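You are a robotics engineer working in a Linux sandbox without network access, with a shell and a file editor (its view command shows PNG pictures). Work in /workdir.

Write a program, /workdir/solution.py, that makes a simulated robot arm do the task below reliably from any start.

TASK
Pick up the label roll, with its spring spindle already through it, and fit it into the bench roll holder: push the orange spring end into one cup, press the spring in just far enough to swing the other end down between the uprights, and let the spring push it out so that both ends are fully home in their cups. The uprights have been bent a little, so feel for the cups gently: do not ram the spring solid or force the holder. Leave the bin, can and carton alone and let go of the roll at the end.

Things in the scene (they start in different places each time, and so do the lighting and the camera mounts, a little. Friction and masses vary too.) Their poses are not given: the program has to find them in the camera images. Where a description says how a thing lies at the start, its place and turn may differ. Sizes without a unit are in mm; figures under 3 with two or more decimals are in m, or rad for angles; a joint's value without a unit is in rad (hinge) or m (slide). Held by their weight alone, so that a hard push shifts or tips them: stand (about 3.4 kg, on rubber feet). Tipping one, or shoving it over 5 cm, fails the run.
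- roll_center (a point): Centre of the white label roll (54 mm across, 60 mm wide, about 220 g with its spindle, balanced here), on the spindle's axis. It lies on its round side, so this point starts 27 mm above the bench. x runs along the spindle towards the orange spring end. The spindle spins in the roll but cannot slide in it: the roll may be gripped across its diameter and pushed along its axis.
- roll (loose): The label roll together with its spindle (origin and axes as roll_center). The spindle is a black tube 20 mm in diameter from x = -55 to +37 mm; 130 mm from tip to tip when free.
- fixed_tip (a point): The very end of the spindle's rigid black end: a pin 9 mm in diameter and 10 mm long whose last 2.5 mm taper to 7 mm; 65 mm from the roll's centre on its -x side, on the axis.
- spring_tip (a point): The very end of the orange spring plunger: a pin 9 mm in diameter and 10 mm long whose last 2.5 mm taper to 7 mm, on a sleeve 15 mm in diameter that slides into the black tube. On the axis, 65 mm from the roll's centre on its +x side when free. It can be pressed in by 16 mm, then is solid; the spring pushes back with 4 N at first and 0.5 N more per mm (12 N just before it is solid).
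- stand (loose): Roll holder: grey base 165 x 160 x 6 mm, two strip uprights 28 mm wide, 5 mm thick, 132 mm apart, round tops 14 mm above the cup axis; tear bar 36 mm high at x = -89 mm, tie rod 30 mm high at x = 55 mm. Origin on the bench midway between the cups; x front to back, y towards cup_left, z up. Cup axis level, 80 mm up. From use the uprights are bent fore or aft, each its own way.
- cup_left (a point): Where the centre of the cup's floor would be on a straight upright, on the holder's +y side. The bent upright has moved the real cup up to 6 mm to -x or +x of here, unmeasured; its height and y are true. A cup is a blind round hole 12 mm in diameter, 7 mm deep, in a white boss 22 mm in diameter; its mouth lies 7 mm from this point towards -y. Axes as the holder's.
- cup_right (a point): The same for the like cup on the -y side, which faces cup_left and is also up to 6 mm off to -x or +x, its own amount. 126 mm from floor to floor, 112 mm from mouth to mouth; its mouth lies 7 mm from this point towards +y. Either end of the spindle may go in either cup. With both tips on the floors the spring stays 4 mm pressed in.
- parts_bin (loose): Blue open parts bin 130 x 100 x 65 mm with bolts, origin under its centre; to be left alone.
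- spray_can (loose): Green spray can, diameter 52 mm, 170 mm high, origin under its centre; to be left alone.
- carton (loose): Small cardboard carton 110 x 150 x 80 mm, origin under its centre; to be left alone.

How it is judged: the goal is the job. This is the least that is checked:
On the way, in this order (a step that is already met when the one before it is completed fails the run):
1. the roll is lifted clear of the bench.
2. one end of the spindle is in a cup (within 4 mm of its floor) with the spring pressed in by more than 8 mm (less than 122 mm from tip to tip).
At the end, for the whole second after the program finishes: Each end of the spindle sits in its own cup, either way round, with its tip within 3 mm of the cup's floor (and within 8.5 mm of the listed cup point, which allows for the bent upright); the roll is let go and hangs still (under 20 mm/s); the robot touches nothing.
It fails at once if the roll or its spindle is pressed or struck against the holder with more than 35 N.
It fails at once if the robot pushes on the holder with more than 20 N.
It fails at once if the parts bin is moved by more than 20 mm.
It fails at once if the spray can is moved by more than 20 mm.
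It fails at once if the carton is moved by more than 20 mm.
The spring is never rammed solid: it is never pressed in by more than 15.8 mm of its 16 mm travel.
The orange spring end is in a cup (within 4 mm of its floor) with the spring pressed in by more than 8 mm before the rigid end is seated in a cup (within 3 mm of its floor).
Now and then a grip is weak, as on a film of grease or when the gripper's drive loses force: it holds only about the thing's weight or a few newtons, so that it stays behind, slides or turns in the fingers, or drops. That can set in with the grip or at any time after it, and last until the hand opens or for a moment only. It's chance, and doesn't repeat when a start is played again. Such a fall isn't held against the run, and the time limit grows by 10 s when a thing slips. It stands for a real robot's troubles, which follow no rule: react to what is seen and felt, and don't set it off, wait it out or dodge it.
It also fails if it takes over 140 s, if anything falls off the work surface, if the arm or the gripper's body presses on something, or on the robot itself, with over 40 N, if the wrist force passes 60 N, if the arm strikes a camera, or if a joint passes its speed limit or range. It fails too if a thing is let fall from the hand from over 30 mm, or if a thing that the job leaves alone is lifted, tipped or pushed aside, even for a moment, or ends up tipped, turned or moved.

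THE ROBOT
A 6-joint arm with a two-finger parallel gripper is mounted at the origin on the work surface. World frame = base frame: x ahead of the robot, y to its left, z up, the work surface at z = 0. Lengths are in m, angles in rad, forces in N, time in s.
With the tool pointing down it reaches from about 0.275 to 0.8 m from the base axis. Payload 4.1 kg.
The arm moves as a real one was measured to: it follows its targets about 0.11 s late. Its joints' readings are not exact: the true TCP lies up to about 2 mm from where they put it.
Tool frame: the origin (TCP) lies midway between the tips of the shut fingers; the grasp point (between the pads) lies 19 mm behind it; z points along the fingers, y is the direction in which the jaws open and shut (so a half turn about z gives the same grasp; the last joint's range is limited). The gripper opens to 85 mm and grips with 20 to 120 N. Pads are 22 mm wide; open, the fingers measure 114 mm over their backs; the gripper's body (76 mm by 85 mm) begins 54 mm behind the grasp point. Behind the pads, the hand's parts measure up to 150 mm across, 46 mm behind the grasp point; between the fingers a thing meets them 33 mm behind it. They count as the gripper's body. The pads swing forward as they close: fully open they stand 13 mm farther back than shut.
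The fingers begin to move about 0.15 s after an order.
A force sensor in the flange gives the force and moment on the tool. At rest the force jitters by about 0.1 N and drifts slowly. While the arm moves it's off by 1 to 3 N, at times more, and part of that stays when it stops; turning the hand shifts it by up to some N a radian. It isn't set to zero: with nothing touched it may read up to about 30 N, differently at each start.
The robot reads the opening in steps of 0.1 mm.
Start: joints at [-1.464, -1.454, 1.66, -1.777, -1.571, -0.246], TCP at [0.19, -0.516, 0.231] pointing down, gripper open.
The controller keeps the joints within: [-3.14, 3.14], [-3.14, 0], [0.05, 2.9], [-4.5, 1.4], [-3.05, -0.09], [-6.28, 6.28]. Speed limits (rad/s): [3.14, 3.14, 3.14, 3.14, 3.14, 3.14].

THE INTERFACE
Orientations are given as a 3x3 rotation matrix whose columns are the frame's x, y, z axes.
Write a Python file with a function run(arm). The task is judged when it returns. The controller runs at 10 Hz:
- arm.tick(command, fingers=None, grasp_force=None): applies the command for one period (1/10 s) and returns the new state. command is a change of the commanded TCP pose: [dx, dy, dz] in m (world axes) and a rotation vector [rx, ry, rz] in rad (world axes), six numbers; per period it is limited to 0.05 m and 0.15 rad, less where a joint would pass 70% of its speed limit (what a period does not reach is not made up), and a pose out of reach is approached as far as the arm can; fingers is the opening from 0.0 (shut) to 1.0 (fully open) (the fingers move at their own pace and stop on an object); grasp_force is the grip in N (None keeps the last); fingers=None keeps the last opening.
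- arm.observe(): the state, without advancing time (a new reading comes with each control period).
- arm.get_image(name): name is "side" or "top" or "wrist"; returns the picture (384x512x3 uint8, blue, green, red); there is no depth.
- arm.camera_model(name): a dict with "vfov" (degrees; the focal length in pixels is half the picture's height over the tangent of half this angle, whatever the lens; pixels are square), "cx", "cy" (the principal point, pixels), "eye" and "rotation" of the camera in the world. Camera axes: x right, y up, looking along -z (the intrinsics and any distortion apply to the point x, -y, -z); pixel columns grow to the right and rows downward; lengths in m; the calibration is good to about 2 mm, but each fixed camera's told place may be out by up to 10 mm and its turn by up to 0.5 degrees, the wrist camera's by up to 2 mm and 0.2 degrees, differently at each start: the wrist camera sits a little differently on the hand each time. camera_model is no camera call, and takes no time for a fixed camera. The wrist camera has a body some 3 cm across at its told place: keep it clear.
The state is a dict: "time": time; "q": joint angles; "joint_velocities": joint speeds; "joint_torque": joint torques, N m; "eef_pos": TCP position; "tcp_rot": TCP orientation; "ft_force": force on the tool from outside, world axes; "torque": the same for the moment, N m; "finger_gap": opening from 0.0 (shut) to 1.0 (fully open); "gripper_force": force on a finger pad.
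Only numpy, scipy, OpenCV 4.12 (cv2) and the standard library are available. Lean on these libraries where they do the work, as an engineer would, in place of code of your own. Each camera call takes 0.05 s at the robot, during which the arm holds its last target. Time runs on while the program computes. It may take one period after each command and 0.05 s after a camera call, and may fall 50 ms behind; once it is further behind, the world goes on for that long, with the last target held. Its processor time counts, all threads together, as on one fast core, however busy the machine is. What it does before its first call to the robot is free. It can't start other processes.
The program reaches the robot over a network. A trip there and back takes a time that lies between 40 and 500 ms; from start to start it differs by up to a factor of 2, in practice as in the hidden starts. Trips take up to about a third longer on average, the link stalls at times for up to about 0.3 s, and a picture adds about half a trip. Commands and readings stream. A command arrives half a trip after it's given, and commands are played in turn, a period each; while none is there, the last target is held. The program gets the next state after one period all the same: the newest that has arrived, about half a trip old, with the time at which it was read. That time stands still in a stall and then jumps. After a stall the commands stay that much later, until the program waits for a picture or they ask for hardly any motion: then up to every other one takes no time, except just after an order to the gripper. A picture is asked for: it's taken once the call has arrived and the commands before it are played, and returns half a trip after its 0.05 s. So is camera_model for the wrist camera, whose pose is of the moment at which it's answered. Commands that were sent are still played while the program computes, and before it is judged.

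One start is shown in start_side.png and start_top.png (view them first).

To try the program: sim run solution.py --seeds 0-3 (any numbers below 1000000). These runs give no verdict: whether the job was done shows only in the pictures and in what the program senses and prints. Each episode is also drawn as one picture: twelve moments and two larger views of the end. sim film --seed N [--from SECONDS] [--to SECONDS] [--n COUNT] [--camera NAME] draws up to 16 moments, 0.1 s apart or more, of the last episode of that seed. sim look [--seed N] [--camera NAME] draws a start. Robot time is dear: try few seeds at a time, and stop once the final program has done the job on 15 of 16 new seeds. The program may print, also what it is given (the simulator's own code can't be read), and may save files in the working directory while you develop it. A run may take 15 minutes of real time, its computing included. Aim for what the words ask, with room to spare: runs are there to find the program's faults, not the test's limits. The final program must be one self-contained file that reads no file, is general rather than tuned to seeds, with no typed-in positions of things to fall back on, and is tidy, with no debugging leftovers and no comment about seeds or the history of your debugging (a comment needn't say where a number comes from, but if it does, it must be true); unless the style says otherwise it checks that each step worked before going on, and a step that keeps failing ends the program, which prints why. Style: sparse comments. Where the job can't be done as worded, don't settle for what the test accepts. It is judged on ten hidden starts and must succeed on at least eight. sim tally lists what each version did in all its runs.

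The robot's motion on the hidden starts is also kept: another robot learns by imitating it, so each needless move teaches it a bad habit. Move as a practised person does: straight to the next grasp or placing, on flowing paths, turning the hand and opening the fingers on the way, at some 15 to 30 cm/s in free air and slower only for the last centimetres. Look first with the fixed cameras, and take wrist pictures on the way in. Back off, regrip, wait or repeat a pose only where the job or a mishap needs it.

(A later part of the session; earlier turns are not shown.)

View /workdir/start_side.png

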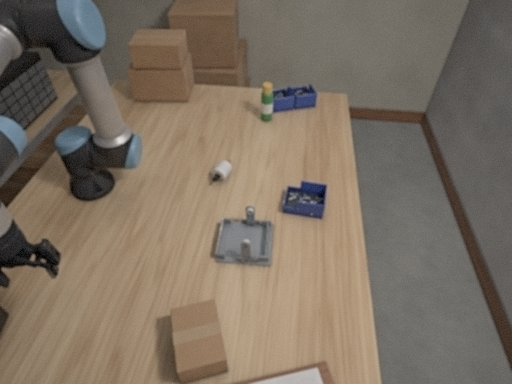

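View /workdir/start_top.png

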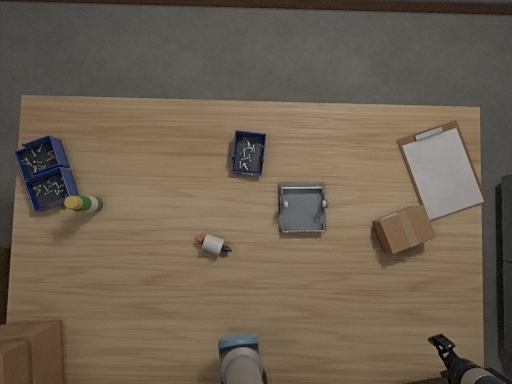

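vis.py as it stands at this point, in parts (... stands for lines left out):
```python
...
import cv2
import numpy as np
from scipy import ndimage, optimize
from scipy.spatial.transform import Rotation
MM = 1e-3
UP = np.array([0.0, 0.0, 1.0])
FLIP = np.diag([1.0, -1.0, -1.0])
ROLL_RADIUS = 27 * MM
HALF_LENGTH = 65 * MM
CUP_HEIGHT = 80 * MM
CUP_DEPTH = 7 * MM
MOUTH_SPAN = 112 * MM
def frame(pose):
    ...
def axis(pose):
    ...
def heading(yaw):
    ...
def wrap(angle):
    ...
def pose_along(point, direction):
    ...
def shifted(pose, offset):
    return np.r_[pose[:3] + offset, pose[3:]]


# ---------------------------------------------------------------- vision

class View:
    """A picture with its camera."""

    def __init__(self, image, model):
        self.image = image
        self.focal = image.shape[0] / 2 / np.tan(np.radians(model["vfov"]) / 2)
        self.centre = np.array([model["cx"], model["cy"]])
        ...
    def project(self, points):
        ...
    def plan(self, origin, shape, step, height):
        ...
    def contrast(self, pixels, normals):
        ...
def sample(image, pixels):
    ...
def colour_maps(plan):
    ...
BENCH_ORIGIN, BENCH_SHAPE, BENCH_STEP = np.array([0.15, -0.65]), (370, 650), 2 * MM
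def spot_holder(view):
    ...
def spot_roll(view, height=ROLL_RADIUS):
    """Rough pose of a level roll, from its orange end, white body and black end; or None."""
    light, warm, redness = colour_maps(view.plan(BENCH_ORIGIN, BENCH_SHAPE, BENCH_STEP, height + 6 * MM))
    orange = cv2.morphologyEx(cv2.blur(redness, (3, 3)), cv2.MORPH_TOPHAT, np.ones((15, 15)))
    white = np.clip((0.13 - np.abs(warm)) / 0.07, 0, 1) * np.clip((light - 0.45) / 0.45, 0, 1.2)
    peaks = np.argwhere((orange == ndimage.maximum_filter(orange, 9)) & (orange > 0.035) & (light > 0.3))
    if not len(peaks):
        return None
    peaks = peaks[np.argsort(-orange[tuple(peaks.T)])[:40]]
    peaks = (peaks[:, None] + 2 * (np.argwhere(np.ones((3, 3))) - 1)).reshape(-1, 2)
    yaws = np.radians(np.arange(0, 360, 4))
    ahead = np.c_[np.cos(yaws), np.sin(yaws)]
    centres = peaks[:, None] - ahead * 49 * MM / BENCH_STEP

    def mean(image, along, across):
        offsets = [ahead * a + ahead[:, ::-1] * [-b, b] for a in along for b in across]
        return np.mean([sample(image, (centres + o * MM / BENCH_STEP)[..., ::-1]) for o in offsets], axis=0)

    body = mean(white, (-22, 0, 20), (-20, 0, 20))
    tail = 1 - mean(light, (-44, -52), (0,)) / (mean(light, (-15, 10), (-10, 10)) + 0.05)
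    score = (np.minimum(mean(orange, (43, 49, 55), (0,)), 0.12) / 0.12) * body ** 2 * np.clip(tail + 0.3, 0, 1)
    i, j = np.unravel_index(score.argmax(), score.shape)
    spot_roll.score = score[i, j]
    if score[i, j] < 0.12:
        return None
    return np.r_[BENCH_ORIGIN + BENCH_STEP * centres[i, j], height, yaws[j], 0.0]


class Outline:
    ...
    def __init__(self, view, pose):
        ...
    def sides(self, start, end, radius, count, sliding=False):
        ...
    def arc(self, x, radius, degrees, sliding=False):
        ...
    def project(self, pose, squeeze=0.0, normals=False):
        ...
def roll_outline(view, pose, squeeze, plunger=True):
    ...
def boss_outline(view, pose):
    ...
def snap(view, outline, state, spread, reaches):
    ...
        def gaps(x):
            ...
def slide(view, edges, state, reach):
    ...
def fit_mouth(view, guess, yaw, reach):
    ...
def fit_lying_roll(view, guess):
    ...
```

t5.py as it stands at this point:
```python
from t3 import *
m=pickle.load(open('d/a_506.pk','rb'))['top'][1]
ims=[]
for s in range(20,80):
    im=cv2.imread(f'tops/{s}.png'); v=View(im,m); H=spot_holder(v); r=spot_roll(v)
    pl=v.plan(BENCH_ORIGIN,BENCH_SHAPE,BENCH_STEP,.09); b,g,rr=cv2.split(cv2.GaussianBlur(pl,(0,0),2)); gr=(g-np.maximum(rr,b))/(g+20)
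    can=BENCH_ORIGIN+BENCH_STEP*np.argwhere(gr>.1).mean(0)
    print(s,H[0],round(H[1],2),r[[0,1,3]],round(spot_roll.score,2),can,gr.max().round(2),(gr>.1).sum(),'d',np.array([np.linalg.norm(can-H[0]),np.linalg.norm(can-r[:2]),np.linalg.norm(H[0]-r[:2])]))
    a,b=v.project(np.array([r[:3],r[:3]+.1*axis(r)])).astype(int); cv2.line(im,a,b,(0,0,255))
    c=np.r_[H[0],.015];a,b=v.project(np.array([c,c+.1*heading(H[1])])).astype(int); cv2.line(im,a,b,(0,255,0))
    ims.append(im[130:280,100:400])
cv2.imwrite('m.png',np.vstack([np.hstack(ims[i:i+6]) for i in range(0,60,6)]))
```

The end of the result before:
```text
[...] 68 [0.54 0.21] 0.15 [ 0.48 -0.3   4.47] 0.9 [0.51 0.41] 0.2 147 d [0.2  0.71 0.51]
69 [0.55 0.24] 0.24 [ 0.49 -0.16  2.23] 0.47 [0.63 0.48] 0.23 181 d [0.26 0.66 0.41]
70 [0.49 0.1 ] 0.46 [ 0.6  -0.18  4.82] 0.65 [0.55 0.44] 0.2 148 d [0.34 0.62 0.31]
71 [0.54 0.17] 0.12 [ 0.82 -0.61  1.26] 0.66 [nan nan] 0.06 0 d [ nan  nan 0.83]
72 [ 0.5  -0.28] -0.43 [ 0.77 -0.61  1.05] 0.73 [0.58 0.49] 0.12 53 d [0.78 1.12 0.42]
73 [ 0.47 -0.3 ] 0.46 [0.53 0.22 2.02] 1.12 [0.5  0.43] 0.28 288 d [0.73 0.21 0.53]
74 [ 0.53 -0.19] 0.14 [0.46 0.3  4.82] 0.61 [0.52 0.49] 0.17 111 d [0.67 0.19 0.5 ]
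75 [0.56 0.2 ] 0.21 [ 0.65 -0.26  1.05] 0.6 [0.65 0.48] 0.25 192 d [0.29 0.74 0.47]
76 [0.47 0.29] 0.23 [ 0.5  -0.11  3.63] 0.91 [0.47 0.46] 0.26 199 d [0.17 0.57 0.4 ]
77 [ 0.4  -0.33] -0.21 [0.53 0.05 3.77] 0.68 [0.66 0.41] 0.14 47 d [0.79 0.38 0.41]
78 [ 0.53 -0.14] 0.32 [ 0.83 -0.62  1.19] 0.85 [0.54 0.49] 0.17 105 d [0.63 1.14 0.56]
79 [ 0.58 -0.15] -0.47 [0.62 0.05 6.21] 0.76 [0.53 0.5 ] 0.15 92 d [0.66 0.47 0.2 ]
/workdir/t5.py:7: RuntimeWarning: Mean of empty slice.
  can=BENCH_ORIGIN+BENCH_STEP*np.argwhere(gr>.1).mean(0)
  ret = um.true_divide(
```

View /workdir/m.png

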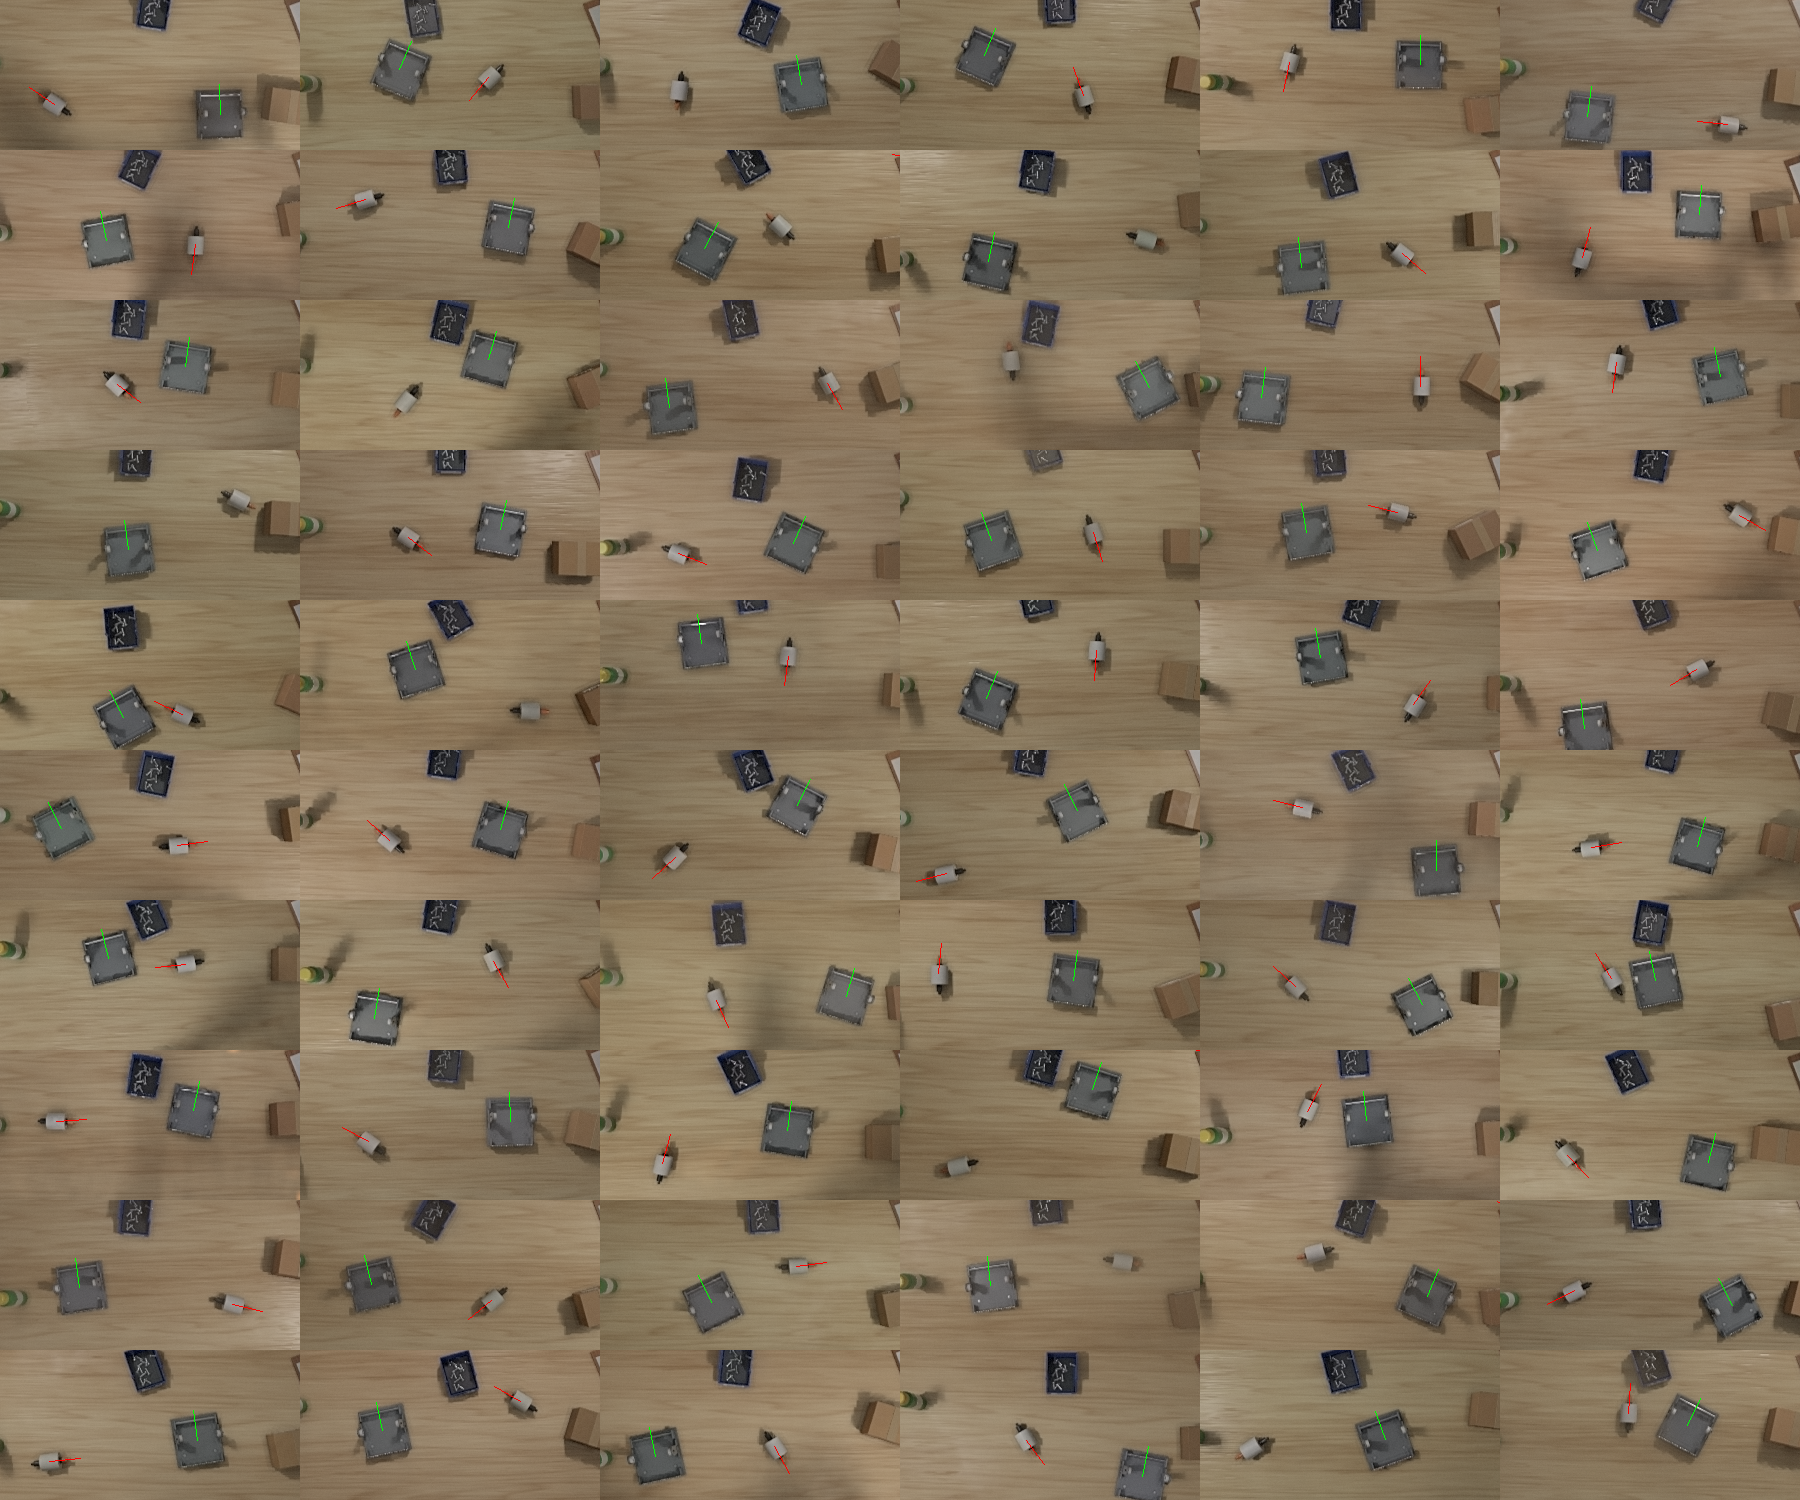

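```bash
cd /workdir; cat > solution.py <<'E'
"""Fit the label roll, spring end first, into the bench roll holder.

A pose is [x, y, z, yaw, pitch, lean]: its x axis runs along the spindle towards the spring end,
positive pitch lowers that end, and lean is the turn about the spindle.
"""
import cv2
import numpy as np
from scipy import ndimage, optimize
from scipy.spatial.transform import Rotation

MM = 1e-3
DEG = np.pi / 180
UP = np.array([0.0, 0.0, 1.0])
FLIP = np.diag([1.0, -1.0, -1.0])

ROLL_RADIUS = 27 * MM
HALF_LENGTH = 65 * MM
CUP_HEIGHT = 80 * MM
CUP_DEPTH = 7 * MM
MOUTH_SPAN = 112 * MM

GRIP_FORCE = 60.0
GRIP_DEPTH = 16 * MM     # roll axis behind the TCP
READY_GAP = 68 / 85
TILT = 13.5 * DEG        # carries the rigid end over its upright
PIVOT_DEPTH = 1.8 * MM   # where the tilted pin crosses the cup's axis
SQUEEZE = 13.4 * MM      # midway between clearing the second cup and going solid

BENCH_ORIGIN, BENCH_SHAPE, BENCH_STEP = np.array([0.15, -0.65]), (350, 650), 2 * MM


class Failure(Exception):
    """The job cannot go on."""


class Dropped(Exception):
    """The roll is no longer in the hand."""


class Slipped(Exception):
    """The roll has moved in the fingers."""


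# ---------------------------------------------------------------- geometry

def make_pose(point, yaw, pitch=0.0, lean=0.0):
    return np.r_[point, yaw, pitch, lean]


def frame(pose):
    return Rotation.from_euler("ZYX", pose[3:6]).as_matrix()


def heading(yaw, pitch=0.0):
    return np.array([np.cos(yaw) * np.cos(pitch), np.sin(yaw) * np.cos(pitch), -np.sin(pitch)])


def axis(pose):
    return heading(pose[3], pose[4])


def angles(direction):
    return np.arctan2(direction[1], direction[0]), np.arctan2(-direction[2], np.hypot(*direction[:2]))


def wrap(angle):
    return (angle + np.pi) % (2 * np.pi) - np.pi


def shifted(pose, offset):
    return np.r_[pose[:3] + offset, pose[3:]]


def relative(hand, roll):
    """The roll's pose in the hand's frame."""
    back = frame(hand).T
    return make_pose(back @ (roll[:3] - hand[:3]), *angles(back @ axis(roll)))


def carried(hand, grip):
    yaw, pitch = angles(frame(hand) @ axis(grip))
    return make_pose(hand[:3] + frame(hand) @ grip[:3], hand[3] + wrap(yaw - hand[3]), pitch)


def holding(roll, grip):
    """The hand pose that puts the gripped roll at the given pose."""
    hand = roll - make_pose(np.zeros(3), grip[3], grip[4])
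    return shifted(hand, -frame(hand) @ grip[:3])


# ---------------------------------------------------------------- vision

def sample(image, pixels):
    return cv2.remap(image, pixels.astype(np.float32), None, cv2.INTER_LINEAR)


class View:
    """A picture with its camera."""

    def __init__(self, image, model):
        self.image = image
        self.focal = image.shape[0] / 2 / np.tan(model["vfov"] * DEG / 2)
        self.centre = np.array([model["cx"], model["cy"]])
        self.eye = np.asarray(model["eye"])
        self.rot = np.asarray(model["rotation"]) @ FLIP
        colour = cv2.cvtColor(image, cv2.COLOR_BGR2YCrCb) * np.float32([1, 2, 2])
        colour = cv2.GaussianBlur(colour, (0, 0), 0.7)
        self.gradient = [cv2.Sobel(colour, -1, dx, 1 - dx, scale=1 / 8) for dx in (1, 0)]

    def project(self, points):
        local = (points - self.eye) @ self.rot
        return self.centre + self.focal * local[..., :2] / np.maximum(local[..., 2:], MM)

    def contrast(self, pixels, normals):
        gx, gy = (sample(g, pixels) for g in self.gradient)
        return np.linalg.norm(gx * normals[:, None, :1] + gy * normals[:, None, 1:], axis=-1)

    def plan(self, height):
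        """Relative brightness, greyness and redness on a level plane; rows run along x, columns along y."""
        grid = np.moveaxis(np.indices(BENCH_SHAPE), 0, -1) * BENCH_STEP + BENCH_ORIGIN
        plan = sample(self.image, self.project(np.dstack([grid, np.full(BENCH_SHAPE, height)])))
        seen = plan.any(axis=2)
        blue, green, red = cv2.split(cv2.GaussianBlur(plan.astype(np.float32), (0, 0), 1))
        light = blue + green + red
        grey = np.clip((0.13 - np.abs(red - blue) / (red + blue + 10)) / 0.07, 0, 1) * seen
        return light / np.median(light[seen]), grey, (red - green) / (red + green + 30)


def spot_holder(view):
    """Rough pose of the holder's square grey base, or None."""
    step = 2 * BENCH_STEP
    grey = cv2.pyrDown(view.plan(15 * MM)[1].astype(np.float32))
    x, y = (np.indices((63, 63)) - 31) * step
    best, found = 0.6, None
    for yaw in np.arange(-45, 45, 2) * DEG:
        size = np.maximum(abs(x * np.cos(yaw) + y * np.sin(yaw)), abs(y * np.cos(yaw) - x * np.sin(yaw)))
        inside = np.clip((82 * MM - size) / step + 0.5, 0, 1)
        around = np.clip((94 * MM - size) / step + 0.5, 0, 1) - inside
        score = cv2.filter2D(grey, -1, inside / inside.sum() - around / around.sum())
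        if score.max() > best:
            best = score.max()
            found = make_pose([*(BENCH_ORIGIN + step * np.argwhere(score == best)[0]), 0], yaw)
    return found


def spot_roll(view, height=ROLL_RADIUS):
    """Rough pose of a level roll, from its orange end, white body and black end; or None."""
    light, grey, redness = view.plan(height + 6 * MM)
    orange = cv2.morphologyEx(cv2.blur(redness, (3, 3)), cv2.MORPH_TOPHAT, np.ones((15, 15)))
    white = grey * np.clip((light - 0.45) / 0.45, 0, 1.2)
    peaks = np.argwhere((orange == ndimage.maximum_filter(orange, 9)) & (orange > 0.03) & (light > 0.3))
    peaks = peaks[np.linalg.norm(BENCH_ORIGIN + BENCH_STEP * peaks, axis=1) < 0.85]
    if not len(peaks):
        return None
    peaks = peaks[np.argsort(-orange[tuple(peaks.T)])[:40]]
    peaks = (peaks[:, None] + 2 * (np.argwhere(np.ones((3, 3))) - 1)).reshape(-1, 2)
    yaws = np.arange(0, 360, 4) * DEG
    ahead = np.c_[np.cos(yaws), np.sin(yaws)]
    centres = peaks[:, None] - ahead * 49 * MM / BENCH_STEP

    def mean(image, along, across):
        offsets = [ahead * a + ahead[:, ::-1] * [-b, b] for a in along for b in across]
        return np.mean([sample(image, (centres + o * MM / BENCH_STEP)[..., ::-1]) for o in offsets], axis=0)

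    nose = np.minimum(mean(orange, (43, 49, 55), (0,)) / 0.1, 1)
    body = np.minimum(mean(white, (-22, 0, 20), (-20, 0, 20)), 1) ** 2
    tail = np.clip(1.1 - mean(light, (-44, -52), (0,)) / (mean(light, (-15, 10), (-10, 10)) + 0.05), 0, 0.7)
    score = nose * body * tail / 0.7
    i, j = np.unravel_index(score.argmax(), score.shape)
    if score[i, j] < 0.15:
        return None
    return make_pose([*(BENCH_ORIGIN + BENCH_STEP * centres[i, j]), height], yaws[j])


class Outline:
    """Edge points on coaxial cylinders: lengths in mm, angles in degrees from the camera's side."""

    def __init__(self, view, pose):
        self.view = view
        offset = view.eye - pose[:3]
        self.eye_along = offset @ axis(pose) / MM
        self.eye_off = np.linalg.norm(np.cross(offset, axis(pose))) / MM
        self.rows = []

    def sides(self, start, end, radius, count):
        graze = np.arccos(radius / self.eye_off)
        self.rows += [(x, radius, a, 0) for a in (-graze, graze) for x in np.linspace(start, end, count)]

    def arc(self, x, radius, first, last, count):
        self.rows += [(x, radius, a * DEG, 1) for a in np.linspace(first, last, count)]

    def project(self, pose):
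        """Pixels of the edge points and their unit normals."""
        x, radius, angle, is_arc = np.array(self.rows).T[..., None]
        along = axis(pose)
        side = np.cross(along, self.view.eye - pose[:3])
        side /= np.linalg.norm(side)
        near = np.cross(side, along)
        points = pose[:3] + MM * (x * along + radius * (np.cos(angle) * near + np.sin(angle) * side))
        tangent = np.where(is_arc, np.cos(angle) * side - np.sin(angle) * near, along)
        pixels = self.view.project(points)
        step = self.view.project(points + 0.1 * MM * tangent) - pixels
        return pixels, step[:, ::-1] * [1, -1] / np.linalg.norm(step, axis=1, keepdims=True)


def roll_outline(view, pose, plunger=True):
    edges = Outline(view, pose)
    whole = edges.eye_off > 175
    edges.sides(-27 if whole else -5, 28, 27, 14)
    edges.arc(30, 27, -70, 70, 14)
    edges.arc(31.3, 13.5, -100, 100, 11)
    edges.arc(31.3, 10, -65, 65, 9)
    edges.sides(32.5, 36, 9.7, 3)
    edges.arc(37.4, 7.4, -65, 65, 9)
    if edges.eye_along > 45:
        edges.arc(30, 27, 95, 140, 6)
        edges.arc(30, 27, -95, -140, 6)
    if plunger:
        edges.sides(40, 54, 7.3, 8)
        edges.sides(56.5, 62, 4.4, 5)
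        edges.arc(65, 3.5, *((130, 230) if edges.eye_along > 65 else (-50, 50)), 7)
    if whole:
        edges.arc(-30, 27, -70, 70, 12)
        edges.sides(-54, -46, 9.7, 4)
        edges.arc(-65, 3.5, -35, 35, 5)
    return edges


def boss_outline(view, pose):
    """The boss and its upright's round top, for a pose at the cup's mouth pointing inwards."""
    edges = Outline(view, pose)
    edges.arc(0.3, 11, -70, 70, 18)
    edges.sides(1.2, 7.5, 11, 8)
    edges.arc(10, 11 if edges.eye_along < 25 else 14, -60, 60, 8)
    edges.arc(15, 14, -60, 60, 8)
    return edges


def slide(view, outline, pose, reach):
    """Shift the pose, at its height, to where the outline best covers the picture's edges."""
    edges = outline(view, pose)
    pixels, normals = edges.project(pose)
    moves = np.array([edges.project(shifted(pose, MM * d))[0] - pixels for d in np.eye(3)[:2]])
    span = np.arange(-reach / MM, reach / MM + 0.1, 0.7)
    shifts = np.stack(np.meshgrid(span, span), -1).reshape(-1, 2)
    contrast = view.contrast(pixels[:, None] + np.swapaxes(np.tensordot(shifts, moves, 1), 0, 1), normals)
    score = np.mean(contrast / (contrast + 5), axis=0)
    return shifted(pose, np.r_[shifts[score.argmax()] * MM, 0])


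def snap(view, outline, start, spread, reaches):
    """Fit the pose to the picture's edges, within a prior spread; also returns the share of edges found."""
    expand = np.diag(spread)[:, np.flatnonzero(spread)]
    x = np.zeros(expand.shape[1])
    for reach in reaches:
        edges = outline(view, start + expand @ x)
        pixels, normals = edges.project(start + expand @ x)
        steps = np.arange(-reach, reach + 0.1, 0.25)
        contrast = view.contrast(pixels[:, None] + steps[:, None] * normals[:, None], normals)
        peak = contrast == ndimage.maximum_filter1d(contrast, 5, axis=1)
        peak[:, [0, -1]] = False
        merit = peak * contrast * np.exp(-(steps / reach) ** 2)
        weight = np.clip(merit.max(axis=1) / 5, 0, 1)
        target = pixels + steps[merit.argmax(axis=1), None] * normals

        def gaps(x):
            return np.sum((edges.project(start + expand @ x)[0] - target) * normals, axis=1)

        gap, slope = gaps(x), optimize.approx_fprime(x, gaps, 1e-4)
        x = x + optimize.least_squares(
            lambda d: np.r_[weight * (gap + slope @ d), 0.4 * (x + d)], np.zeros_like(x),
            lambda d: np.r_[weight[:, None] * slope, 0.4 * np.eye(len(x))],
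            loss="cauchy", f_scale=reach / 3, max_nfev=12).x
    return start + expand @ x, np.mean((np.abs(gaps(x)) < 0.8) & (weight > 0.4))


def fit_mouth(view, guess, yaw, reach):
    """Centre of the mouth of the cup that runs inwards along yaw, or None."""
    pose = slide(view, boss_outline, make_pose([*guess[:2], CUP_HEIGHT], yaw), reach)
    pose, share = snap(view, boss_outline, pose, [3 * MM, 3 * MM, 0, 0.04, 0, 0], (2, 1.5))
    print("  mouth", np.round((pose[:3] - guess) / MM, 1), round(wrap(pose[3] - yaw) / DEG, 1), round(share, 2))#DBG
    return pose[:3] if share > 0.4 else None


def fit_roll(view, guess, plunger=True, reach=5 * MM):
    """The roll's pose near a guess and the share of its edges found."""
    def outline(view, pose):
        return roll_outline(view, pose, plunger)

    pose = slide(view, outline, guess, reach)
    return snap(view, outline, pose, [9 * MM, 9 * MM, 5 * MM, 0.15, 0.1, 0], (6, 4, 2, 1.5))


# ---------------------------------------------------------------- motion

class Hand:
    """The arm, commanded by absolute TCP poses."""

    def __init__(self, arm):
        self.arm = arm
        self.camera = arm.camera_model("wrist")
        self.state = arm.observe()
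        self.target = np.zeros(6)
        self.target = self.pose
        back = self.state["tcp_rot"].T
        self.camera_eye = back @ (self.camera["eye"] - self.state["eef_pos"])
        self.camera_rot = back @ self.camera["rotation"]
        self.fingers = 1.0
        self.loaded = False

    @property
    def pose(self):
        turn = Rotation.from_matrix(self.state["tcp_rot"] @ FLIP).as_euler("ZYX")
        return np.r_[self.state["eef_pos"], self.target[3:] + wrap(turn - self.target[3:])]

    @property
    def gap(self):
        return self.state["finger_gap"] * 85 * MM

    @property
    def force(self):
        return np.asarray(self.state["ft_force"])

    def nearest_yaw(self, yaw):
        """The same heading by the shortest turn that keeps the last joint well within its range."""
        turn = wrap(yaw - self.target[3])
        last_joint = self.state["q"][5] - turn
        if abs(last_joint) > 4.6:
            turn += np.sign(last_joint) * 2 * np.pi
        return self.target[3] + turn

    def step(self, pose):
        turn = Rotation.from_matrix(frame(pose) @ frame(self.target).T).as_rotvec()
        self.state = self.arm.tick(np.r_[pose[:3] - self.target[:3], turn], self.fingers, GRIP_FORCE)
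        self.target = pose
        if self.loaded and self.gap < 44 * MM:
            self.loaded = False
            raise Dropped

    def hold(self, ticks):
        for _ in range(ticks):
            self.step(self.target)

    def path(self, legs, turn_rate=1.25, blend=5):
        """Poses, one a period, through (pose, speed) legs with the corners rounded."""
        poses, times = [self.target], [0.0]
        for pose, speed in legs:
            change = pose - poses[-1]
            times.append(times[-1] + max(np.linalg.norm(change[:3]) / speed,
                                         np.linalg.norm(change[3:]) / turn_rate, 0.01))
            poses.append(pose)
        count = int(np.ceil(times[-1] / 0.1))
        ticks = np.arange(2 - blend, count + blend) * times[-1] / count
        window = np.hanning(blend + 2)[1:-1]
        return np.array([np.convolve(np.interp(ticks, times, column), window / window.sum(), "valid")
                         for column in np.transpose(poses)]).T

    def move(self, *legs, stop=None, **shape):
        """Follow the legs; returns False if stop() ended the move early."""
        for pose in self.path(legs, **shape):
            self.step(pose)
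            if stop and stop():
                return False
        return True

    def set_fingers(self, opening):
        """Order an opening and wait until the fingers have moved and stopped."""
        self.fingers = opening
        start = self.gap
        for _ in range(20):
            gap, time = self.gap, self.state["time"]
            self.hold(1)
            if self.state["time"] > time and abs(self.gap - gap) < 0.5 * MM and abs(gap - start) > 1.5 * MM:
                return

    def look(self):
        self.hold(2)
        image = self.arm.get_image("wrist")
        self.state = self.arm.observe()
        rot = self.state["tcp_rot"]
        return View(image, dict(self.camera, eye=self.state["eef_pos"] + rot @ self.camera_eye,
                                rotation=rot @ self.camera_rot))

    def look_from(self, name):
        return View(self.arm.get_image(name), self.arm.camera_model(name))


# ---------------------------------------------------------------- the job

class Job:
    def __init__(self, arm):
        self.hand = Hand(arm)

    def survey(self):
        view = self.hand.look_from("top")
        self.holder, self.roll = spot_holder(view), spot_roll(view)
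        if self.holder is None or self.roll is None:
            raise Failure("cannot find the roll and the holder")

    def pick(self):
        hand = self.hand
        yaw = hand.nearest_yaw(self.roll[3])
        hand.fingers = 1.0
        hand.move((make_pose(self.roll[:3] - 20 * MM * heading(yaw) + 0.1 * UP, yaw), 0.3))
        view = hand.look()
        roll, share = fit_roll(view, spot_roll(view), reach=8 * MM)
        print("  roll", np.round((roll - self.roll)[:3] / MM, 1), np.round(roll[4] / DEG, 1), share)#DBG
        self.holder = shifted(self.holder, (roll - self.roll)[:3] * [1, 1, 0])
        self.roll = make_pose([*roll[:2], ROLL_RADIUS], hand.nearest_yaw(roll[3]))
        grasp = shifted(self.roll, -GRIP_DEPTH * UP)
        hand.fingers = READY_GAP
        hand.move((shifted(grasp, 60 * MM * UP), 0.2), (shifted(grasp, 15 * MM * UP), 0.18), (grasp, 0.08))
        hand.set_fingers(0.0)
        self.grip = relative(hand.pose, self.roll)
        hand.loaded = True

    def check_grip(self, view, plunger=True):
        hand = self.hand
        roll, share = fit_roll(view, carried(hand.pose, self.grip), plunger)
        seen = relative(hand.pose, roll)
        print("  grip", np.round(seen[:3] / MM, 1), np.round(seen[3:5] / DEG, 1), round(share, 2), "was", np.round(self.grip[:3] / MM, 1), np.round(self.grip[3:5] / DEG, 1))#DBG
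        tip = seen[:3] + HALF_LENGTH * axis(seen)
        if plunger:
            self.grip[3] = seen[3]
            self.grip[:2] = (tip - HALF_LENGTH * axis(self.grip))[:2]
        return roll

    def carry(self):
        hand = self.hand
        yaw = self.holder[3] + np.pi / 2
        if heading(yaw) @ (self.holder - self.roll)[:3] < 0:
            yaw += np.pi
        yaw = hand.nearest_yaw(yaw)
        ahead = heading(yaw)
        centre = self.holder[:3] + CUP_HEIGHT * UP
        behind = make_pose(centre - 0.15 * ahead + 45 * MM * UP, yaw)
        lifted = shifted(hand.target, 0.1 * UP)
        hand.move((shifted(hand.target, 10 * MM * UP), 0.08), (lifted, 0.25), (behind, 0.28))
        view = hand.look()
        self.check_grip(view)
        self.rear = fit_mouth(view, centre - MOUTH_SPAN / 2 * ahead, yaw + np.pi, 20 * MM)
        guess = self.rear + MOUTH_SPAN * ahead
        above = make_pose(guess - 12 * MM * ahead + 22 * MM * UP - HALF_LENGTH * heading(yaw, TILT), yaw, TILT)
        above = holding(above, self.grip)
        hand.move((np.r_[(hand.target[:2] + 3 * above[:2]) / 4, hand.target[2] - 6 * MM, yaw, 0.75 * TILT, 0], 0.2), (above, 0.12))
        view = hand.look()
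        self.check_grip(view)
        self.front = fit_mouth(view, guess, yaw, 15 * MM)
        print("  span", np.linalg.norm(self.front - self.rear) / MM)#DBG
        self.yaw = hand.nearest_yaw(angles(self.front - self.rear)[0])
        self.pivot = self.front + PIVOT_DEPTH * heading(self.yaw)
        self.sag = hand.pose - hand.target
        self.zero = hand.force

    def at(self, reach, pitch):
        """Hand target with the free spring tip this far past the pivot."""
        roll = make_pose(self.pivot + (reach - HALF_LENGTH) * heading(self.yaw, pitch), self.yaw, pitch)
        return holding(roll, self.grip) - self.sag

    def trace(self, tag):#DBG
        hand = self.hand#DBG
        r = carried(hand.pose, self.grip)#DBG
        c = carried(hand.target + self.sag, self.grip)#DBG
        F = frame(r)#DBG
        print(tag, round(hand.state["time"], 2), np.round((F.T @ (r[:3] - self.pivot)) / MM + [65, 0, 0], 2), round((axis(c) @ (c[:3] - self.pivot)) / MM + 65, 2), round(r[4] / DEG, 2), np.round(F.T @ (hand.force - self.zero), 1), round(hand.gap / MM, 1))#DBG

    def fit(self):
        hand = self.hand
        floor = CUP_DEPTH - PIVOT_DEPTH
        hand.move((self.at(-5 * MM, TILT), 0.06), (self.at(floor - 0.7 * MM + SQUEEZE, TILT), 0.015), blend=3, stop=lambda: self.trace("in"))
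        view = hand.look()
        self.trace("look")
        self.check_grip(view, False)
        fit_mouth(view, self.front, self.yaw, 4 * MM)
        reach = floor - 0.5 * MM + SQUEEZE
        hand.move(*[(self.at(reach, p), 0.02) for p in np.linspace(TILT, 0, 5)[1:]], stop=lambda: self.trace("sw"))
        hand.move((self.at(floor + 5 * MM, 0), 0.003), blend=3, stop=lambda: self.trace("seat"))
        view = hand.look()
        self.trace("look")
        self.check_grip(view, False)
        hand.loaded = False
        hand.set_fingers(0.9)
        hand.move((shifted(hand.target, 0.1 * UP), 0.2))
        view = hand.look()
        roll, share = fit_roll(view, make_pose((self.front + self.rear) / 2, self.yaw), False)
        print("  end", np.round(frame(roll).T @ (roll[:3] - (self.front + self.rear) / 2) / MM, 1), roll[4] / DEG, share)#DBG


def run(arm):
    job = Job(arm)
    job.survey()
    job.pick()
    job.carry()
    job.fit()
E
cat > wrap.txt <<'E'

import pickle as _pk, os as _os
_run = run
class _Rec:
    def __init__(s, arm): s.a = arm; s.ev = []
    def tick(s, c, fingers=None, grasp_force=None):
        r = s.a.tick(c, fingers, grasp_force); s.ev.append(('tick', r, np.array(c), fingers)); return r
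    def observe(s):
        r = s.a.observe(); s.ev.append(('observe', r)); return r
    def get_image(s, n):
        r = s.a.get_image(n); s.ev.append(('img', r, n)); return r
    def camera_model(s, n):
        r = s.a.camera_model(n); s.ev.append(('cam', r, n)); return r
def run(arm):
    r = _Rec(arm)
    try: _run(r)
    finally:
        e = [e[1] for e in r.ev if e[0] == 'cam' and e[2] == 'top'][0]['eye']
        n = 0
        while _os.path.exists(f := 'd/r_%05d_%d.pk' % (e[0] * 1e5, n)): n += 1
        _pk.dump(r.ev, open(f, 'wb')); print('saved', f)
E
cat > go.sh <<'E'
cat solution.py wrap.txt > dev.py; sim run dev.py --seeds $1
E
cat > t5.py <<'E'
import pickle,time
from solution import *
np.set_printoptions(precision=2,suppress=True,linewidth=200)
m=pickle.load(open('d/a_506.pk','rb'))['top'][1]
import vis
for s in range(20,80):
    im=cv2.imread(f'tops/{s}.png'); t=time.time(); v=View(im,m); H=spot_holder(v); r=spot_roll(v); t=time.time()-t
    v0=vis.View(im,m);H0=vis.spot_holder(v0); r0=vis.spot_roll(v0)
    print(s,(H[:2]-H0[0])*1e3,round((H[3]-H0[1])/DEG,1),r[[0,1,3]],np.abs(r[:4]-r0[:4]).max().round(2),round(t,2))
E
python3 t5.py; sh go.sh 0
```

```text
20 [-2. -2.] -1.0 [0.48 0.29 1.05] 0.07 0.29
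21 [3.14 0.31] 0.6 [ 0.57 -0.16  2.37] 0.07 0.28
22 [ 2.3 -0.1] 0.9 [0.53 0.21 3.07] 1.88 0.27
23 [ 1.22 -0.91] 0.4 [ 0.51 -0.14  0.35] 0.0 0.28
24 [0.1  2.11] 0.3 [0.62 0.17 2.93] 0.0 0.28
25 [-1.87 -3.79] -0.7 [ 0.41 -0.28  1.47] 0.0 0.28
26 [ 0.42 -3.12] -0.3 [ 0.51 -0.17  3.07] 0.07 0.28
27 [-1.34  1.49] -0.2 [0.67 0.25 1.88] 0.0 0.28
28 [-1.88 -3.76] 0.6 [ 0.57 -0.13  0.84] 0.56 0.3
29 [1.64 0.88] 0.1 [ 0.53 -0.34  4.4 ] 3.35 0.26
30 [ 1.03 -5.25] -0.1 [ 0.48 -0.2   3.98] 0.0 0.28
31 [-0.09  0.61] 0.8 [0.47 0.2  5.93] 0.07 0.29
32 [-1.41  0.57] 0.5 [0.55 0.09 3.98] 0.07 0.28
33 [0.59 0.33] 2.0 [0.49 0.12 2.44] 1.33 0.28
34 [-0.48  0.36] 0.9 [ 0.55 -0.28  3.63] 0.0 0.29
35 [-2.2  6.4] -1.6 [0.63 0.11 0.14] 1.26 0.28
36 [ 0.66 -3.07] -0.7 [ 0.54 -0.26  0.  ] 0.0 0.28
37 [-0.26  3.23] -1.1 [0.61 0.09 3.  ] 0.0 0.28
38 [ 2.31 -0.33] 0.5 [ 0.66 -0.32  4.26] 2.86 0.21
39 [ 1.35 -0.27] 0.3 [0.54 0.11 4.05] 0.0 0.21
40 [ 3.52 -0.52] -0.1 [0.49 0.21 4.4 ] 0.07 0.2
41 [-0.36 -0.21] 0.1 [ 0.55 -0.17  3.42] 0.0 0.2
42 [-0.11 -0.35] -0.5 [ 0.62 -0.19  1.33] 0.0 0.2
43 [ 0.5 -0.5] 0.6 [ 0.6  -0.33  4.19] 0.0 0.2
44 [ 0.48 -1.02] -0.8 [ 0.45 -0.13  1.19] 0.07 0.2
45 [-0.2  -0.24] -0.7 [ 0.46 -0.29  4.75] 3.63 0.2
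46 [ 2.62 -1.5 ] -0.5 [ 0.64 -0.15  3.07] 0.07 0.2
47 [-1.98 -0.68] 1.2 [ 0.66 -0.18  3.07] 0.0 0.2
48 [0.35 1.89] -0.5 [ 0.47 -0.24  5.65] 0.0 0.2
49 [1.75 2.08] -0.1 [ 0.59 -0.18  2.09] 0.0 0.2
50 [ 2. -6.] 0.4 [ 0.51 -0.11  4.75] 0.07 0.2
51 [-1.14  2.27] 0.7 [0.53 0.17 0.84] 0.0 0.21
52 [0.35 0.26] -0.1 [0.47 0.22 2.3 ] 0.0 0.21
53 [-1.95  1.76] -0.0 [0.42 0.32 1.82] 0.0 0.23
54 [-1.  1.] 3.0 [0.64 0.13 1.4 ] 0.07 0.21
55 [1.5 2.5] 0.2 [0.5  0.17 4.89] 0.0 0.2
56 [-1.72  1.19] -0.5 [ 0.61 -0.14  1.68] 0.0 0.2
57 [-1.83 -1.43] 0.2 [ 0.63 -0.17  3.63] 0.0 0.2
58 [-0.4  1.8] -0.6 [0.5  0.09 3.56] 0.0 0.19
59 [2.88 3.2 ] -0.4 [0.58 0.34 0.  ] 6.21 0.19
60 [-0.6 -0.8] -1.6 [0.54 0.15 0.84] 0.0 0.19
61 [0.   2.48] 0.2 [0.56 0.1  0.49] 0.07 0.2
62 [ 1.21 -0.73] -0.7 [0.6  0.29 4.68] 0.07 0.21
63 [-1.  5.] 1.0 [0.52 0.25 0.98] 0.07 0.2
64 [-0.43  2.41] 0.5 [0.44 0.26 6.  ] 0.01 0.19
65 [-0.97 -1.01] 0.9 [0.44 0.27 1.82] 0.88 0.19
66 [-1.25  1.62] 0.3 [0.62 0.11 5.86] 0.07 0.19
67 [-2.55  2.47] 1.3 [0.48 0.25 3.91] 0.0 0.19
68 [ 1.21 -4.07] 0.5 [ 0.48 -0.3   4.4 ] 0.07 0.19
69 [1.76 0.01] -0.6 [ 0.49 -0.16  2.23] 0.0 0.21
70 [-0.8 -3.4] -1.6 [ 0.6  -0.18  4.82] 0.0 0.2
71 [-1.31 -1.54] 1.9 [ 0.64 -0.63  2.51] 1.26 0.2
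72 [2.82 2.65] -0.5 [0.65 0.09 1.82] 0.77 0.2
73 [1.6 2.8] 0.4 [0.52 0.22 1.95] 0.07 0.19
74 [0.6 0.8] 0.9 [0.46 0.3  4.82] 0.0 0.2
75 [ 2.23 -0.65] -1.3 [ 0.65 -0.26  1.05] 0.0 0.2
76 [ 3.13 -3.1 ] 0.1 [ 0.5  -0.11  3.7 ] 0.07 0.2
77 [-0.99  4.31] 0.9 [0.53 0.05 3.7 ] 0.07 0.2
78 [-0.3  1.9] 0.6 [0.51 0.3  2.23] 1.05 0.2
79 [2.52 2.76] -1.8 [0.62 0.05 6.21] 0.0 0.2
seed 0: ran (23.99 s, 0.31 s of it while the program computed)
  peaks (forces smoothed over 0.04 s; joint_speed as a share of its limit): {'wrist_N': 11.4, 'joint_speed': 0.47}
  printed:
      roll [-6.1 -0.3 -1.5] 0.5 0.8435374149659864
      grip [ 0.8 -1.7 16. ] [-0.   1.3] 0.84 was [ 0.3 -0.2 15.6] [ 0.  -0.1]
      mouth [14.6 -9.9  0. ] -1.3 0.74
      grip [ 0.8 -1.8 15.8] [0.1 1. ] 0.85 was [ 0.7 -1.7 15.6] [-0.  -0.1]
      mouth [ 2.6 -0.2  0. ] -1.6 0.86
      span 113.04155012463512
    in 12.93 [-19.43   2.75  17.74] -18.53 13.51 [-0.1  0.1 -0. ] 52.1
    in 13.03 [-19.43   2.76  17.74] -15.84 13.51 [-0.3 -0.  -0.1] 52.1
    in 13.12 [-19.43   2.74  17.75] -12.23 13.51 [-0.2 -0.   0.1] 52.1
    in 13.22 [-19.04   2.64  17.29] -8.62 13.5 [-0.9  0.1  0.1] 52.1
    in 13.32 [-17.47   2.26  15.42] -5.55 13.5 [-1.3  0.4  0.2] 52.1
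    in 13.43 [-14.31   1.66  11.46] -3.57 13.5 [-0.4  1.3  0.7] 52.1
    in 13.53 [-11.11   1.07   7.55] -2.14 13.5 [0.1 1.  0.3] 52.1
    in 13.62 [-7.77  0.53  3.57] -0.71 13.5 [-0.7  0.3 -0.8] 52.1
    in 13.73 [-4.94  0.19  0.9 ] 0.72 13.51 [ 0.1  0.2 -0. ] 52.1
    in 13.82 [-3.25  0.07  0.13] 2.15 13.51 [-0.4  0.6 -0.1] 52.1
    in 13.93 [-1.72  0.01  0.02] 3.58 13.5 [-0.9  0.7  0.3] 52.1
    in 14.03 [-0.16  0.01  0.  ] 5.02 13.5 [-0.1  1.1  0.2] 52.1
    in 14.13 [1.27 0.   0.  ] 6.45 13.5 [-0.2  0.7 -0.1] 52.1
    in 14.22 [ 2.57 -0.    0.  ] 7.88 13.5 [-0.2  0.8  0.1] 52.1
    in 14.32 [ 4.01 -0.    0.01] 9.31 13.5 [-0.4  0.5 -0.3] 52.1
    in 14.43 [ 5.19 -0.04 -0.09] 10.74 13.55 [-5.   0.6 -0.1] 52.1
    in 14.53 [ 6.63 -0.05 -0.12] 12.17 13.56 [-5.5  0.7  0.6] 52.1
    in 14.63 [ 8.   -0.05 -0.14] 13.61 13.56 [-6.5  0.8 -0.2] 52.1
    in 14.72 [ 9.27 -0.07 -0.14] 15.04 13.57 [-6.9  1.2  0.1] 52.1
    in 14.83 [10.77 -0.06 -0.17] 16.47 13.58 [-7.7  1.5  0.2] 52.1
    in 14.93 [12.04 -0.07 -0.18] 17.54 13.58 [-8.1  0.9  0. ] 52.1
    in 15.03 [13.42 -0.06 -0.21] 17.9 13.59 [-8.8  1.7  0.4] 52.1
    look 15.68 [17.12 -0.07 -0.26] 17.9 13.62 [-10.8   1.6   0.7] 52.1
      grip [ 0.5 -1.9 15.5] [0.4 0.6] 0.67 was [ 0.8 -1.8 15.6] [ 0.1 -0.1]
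      mouth [-0.7  0.6  0. ] -0.1 0.8
    sw 15.78 [17.12 -0.07 -0.26] 17.92 13.62 [-10.7   1.9   0.2] 52.1
    sw 15.88 [17.12 -0.08 -0.24] 17.97 13.62 [-10.9   1.8   0.7] 52.1
    sw 15.97 [17.13 -0.07 -0.26] 18.05 13.61 [-10.6   2.1   0.6] 52.1
    sw 16.07 [17.12 -0.08 -0.26] 18.12 13.52 [-10.6   1.7   0.7] 52.1
    sw 16.17 [17.2  -0.06 -0.26] 18.15 13.12 [-10.5   1.7   0.4] 52.1
    sw 16.27 [17.3  -0.03 -0.29] 18.16 12.12 [-10.7   1.6   0.6] 52.1
    sw 16.38 [ 1.736e+01 -1.000e-02 -3.400e-01] 18.14 10.33 [-10.8   2.1  -0.2] 52.1
    sw 16.47 [17.35  0.02 -0.4 ] 18.12 8.44 [-10.4   1.9  -0.1] 52.1
    sw 16.57 [17.31  0.04 -0.46] 18.1 6.23 [-9.8  2.2 -0.6] 52.1
    sw 16.67 [17.25  0.07 -0.5 ] 18.1 4.06 [-9.9  2.4 -0.7] 52.1
    seat 16.77 [17.18  0.08 -0.51] 18.03 2.22 [-10.4   2.2  -1.5] 52.1
    seat 16.87 [17.1   0.09 -0.52] 17.81 0.98 [-10.1   1.7  -1.1] 52.1
    seat 16.98 [17.09  0.06 -0.47] 17.51 0.35 [-10.6   1.8  -1.6] 52.1
    seat 17.07 [17.08  0.05 -0.46] 17.22 0.18 [-10.    1.8  -1.1] 52.1
    seat 17.18 [16.99  0.06 -0.44] 16.93 0.15 [-10.    1.7  -1.1] 52.1
    seat 17.27 [16.79  0.05 -0.44] 16.64 0.14 [-10.    1.6  -1.4] 52.1
    seat 17.38 [16.49  0.06 -0.44] 16.34 0.14 [-10.1   1.3  -1.5] 52.1
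    seat 17.47 [16.24  0.07 -0.44] 16.05 0.14 [-10.4   1.2  -1.5] 52.1
    seat 17.57 [15.93  0.05 -0.43] 15.76 0.13 [-10.2   1.7  -2.1] 52.1
    seat 17.68 [15.7   0.06 -0.42] 15.47 0.13 [-9.3  1.7 -2.4] 52.1
    seat 17.77 [15.49  0.07 -0.4 ] 15.17 0.12 [-8.4  1.9 -2.4] 52.1
    seat 17.87 [15.27  0.07 -0.37] 14.88 0.11 [-7.3  1.6 -2.4] 52.1
    seat 17.97 [15.04  0.09 -0.36] 14.59 0.1 [-6.4  1.5 -2.4] 52.1
    seat 18.07 [14.52  0.17 -0.46] 14.3 0.14 [-9.   3.3 -0.4] 52.1
    seat 18.17 [14.28  0.18 -0.45] 14.0 0.13 [-8.   3.1 -1. ] 52.1
    seat 18.27 [14.07  0.19 -0.41] 13.71 0.11 [-7.2  3.2 -1.3] 52.1
    seat 18.38 [13.81  0.22 -0.41] 13.42 0.11 [-7.1  3.1 -1.2] 52.1
    seat 18.48 [13.54  0.22 -0.41] 13.13 0.1 [-7.   2.7 -1.4] 52.1
    seat 18.57 [13.28  0.22 -0.41] 12.83 0.1 [-6.5  3.  -1.1] 52.1
    seat 18.67 [13.1   0.25 -0.39] 12.54 0.08 [-5.   3.  -1.9] 52.1
    seat 18.77 [12.91  0.25 -0.34] 12.25 0.07 [-3.3  2.8 -2.4] 52.1
    seat 18.88 [12.73  0.26 -0.31] 11.96 0.05 [-1.9  2.4 -2.8] 52.1
    seat 18.97 [12.58  0.28 -0.28] 11.66 0.03 [-0.5  2.2 -3.1] 52.1
    seat 19.07 [12.4   0.3  -0.24] 11.37 0.02 [ 0.4  2.1 -2.9] 52.1
    seat 19.17 [12.22  0.3  -0.2 ] 11.08 -0.0 [ 2.4  1.8 -3.1] 52.1
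    seat 19.27 [12.01  0.35 -0.19] 10.79 -0.01 [ 3.   2.3 -3.6] 52.1
    seat 19.38 [11.78  0.37 -0.18] 10.49 -0.02 [ 3.9  2.5 -4.3] 52.1
    seat 19.47 [10.61  0.42 -0.53] 10.27 0.13 [-9.8  6.7  0.9] 52.1
    seat 19.57 [10.2   0.49 -0.58] 10.2 0.13 [-8.2  6.6  0.6] 52.1
    look 20.22 [ 9.74  0.54 -0.5 ] 10.2 0.08 [-4.3  6.4 -0.3] 52.1
      grip [ 0.7 -1.7 15.7] [0.  0.9] 0.75 was [ 0.8 -1.8 15.6] [ 0.1 -0.1]
      end [ 1.5  0.7 -0.4] 1.5317230767044228 0.8245614035087719
    saved d/r_52661_0.pk
seed 0 drawn, picture: /workdir/pics/film_5_0.png
1 run
```

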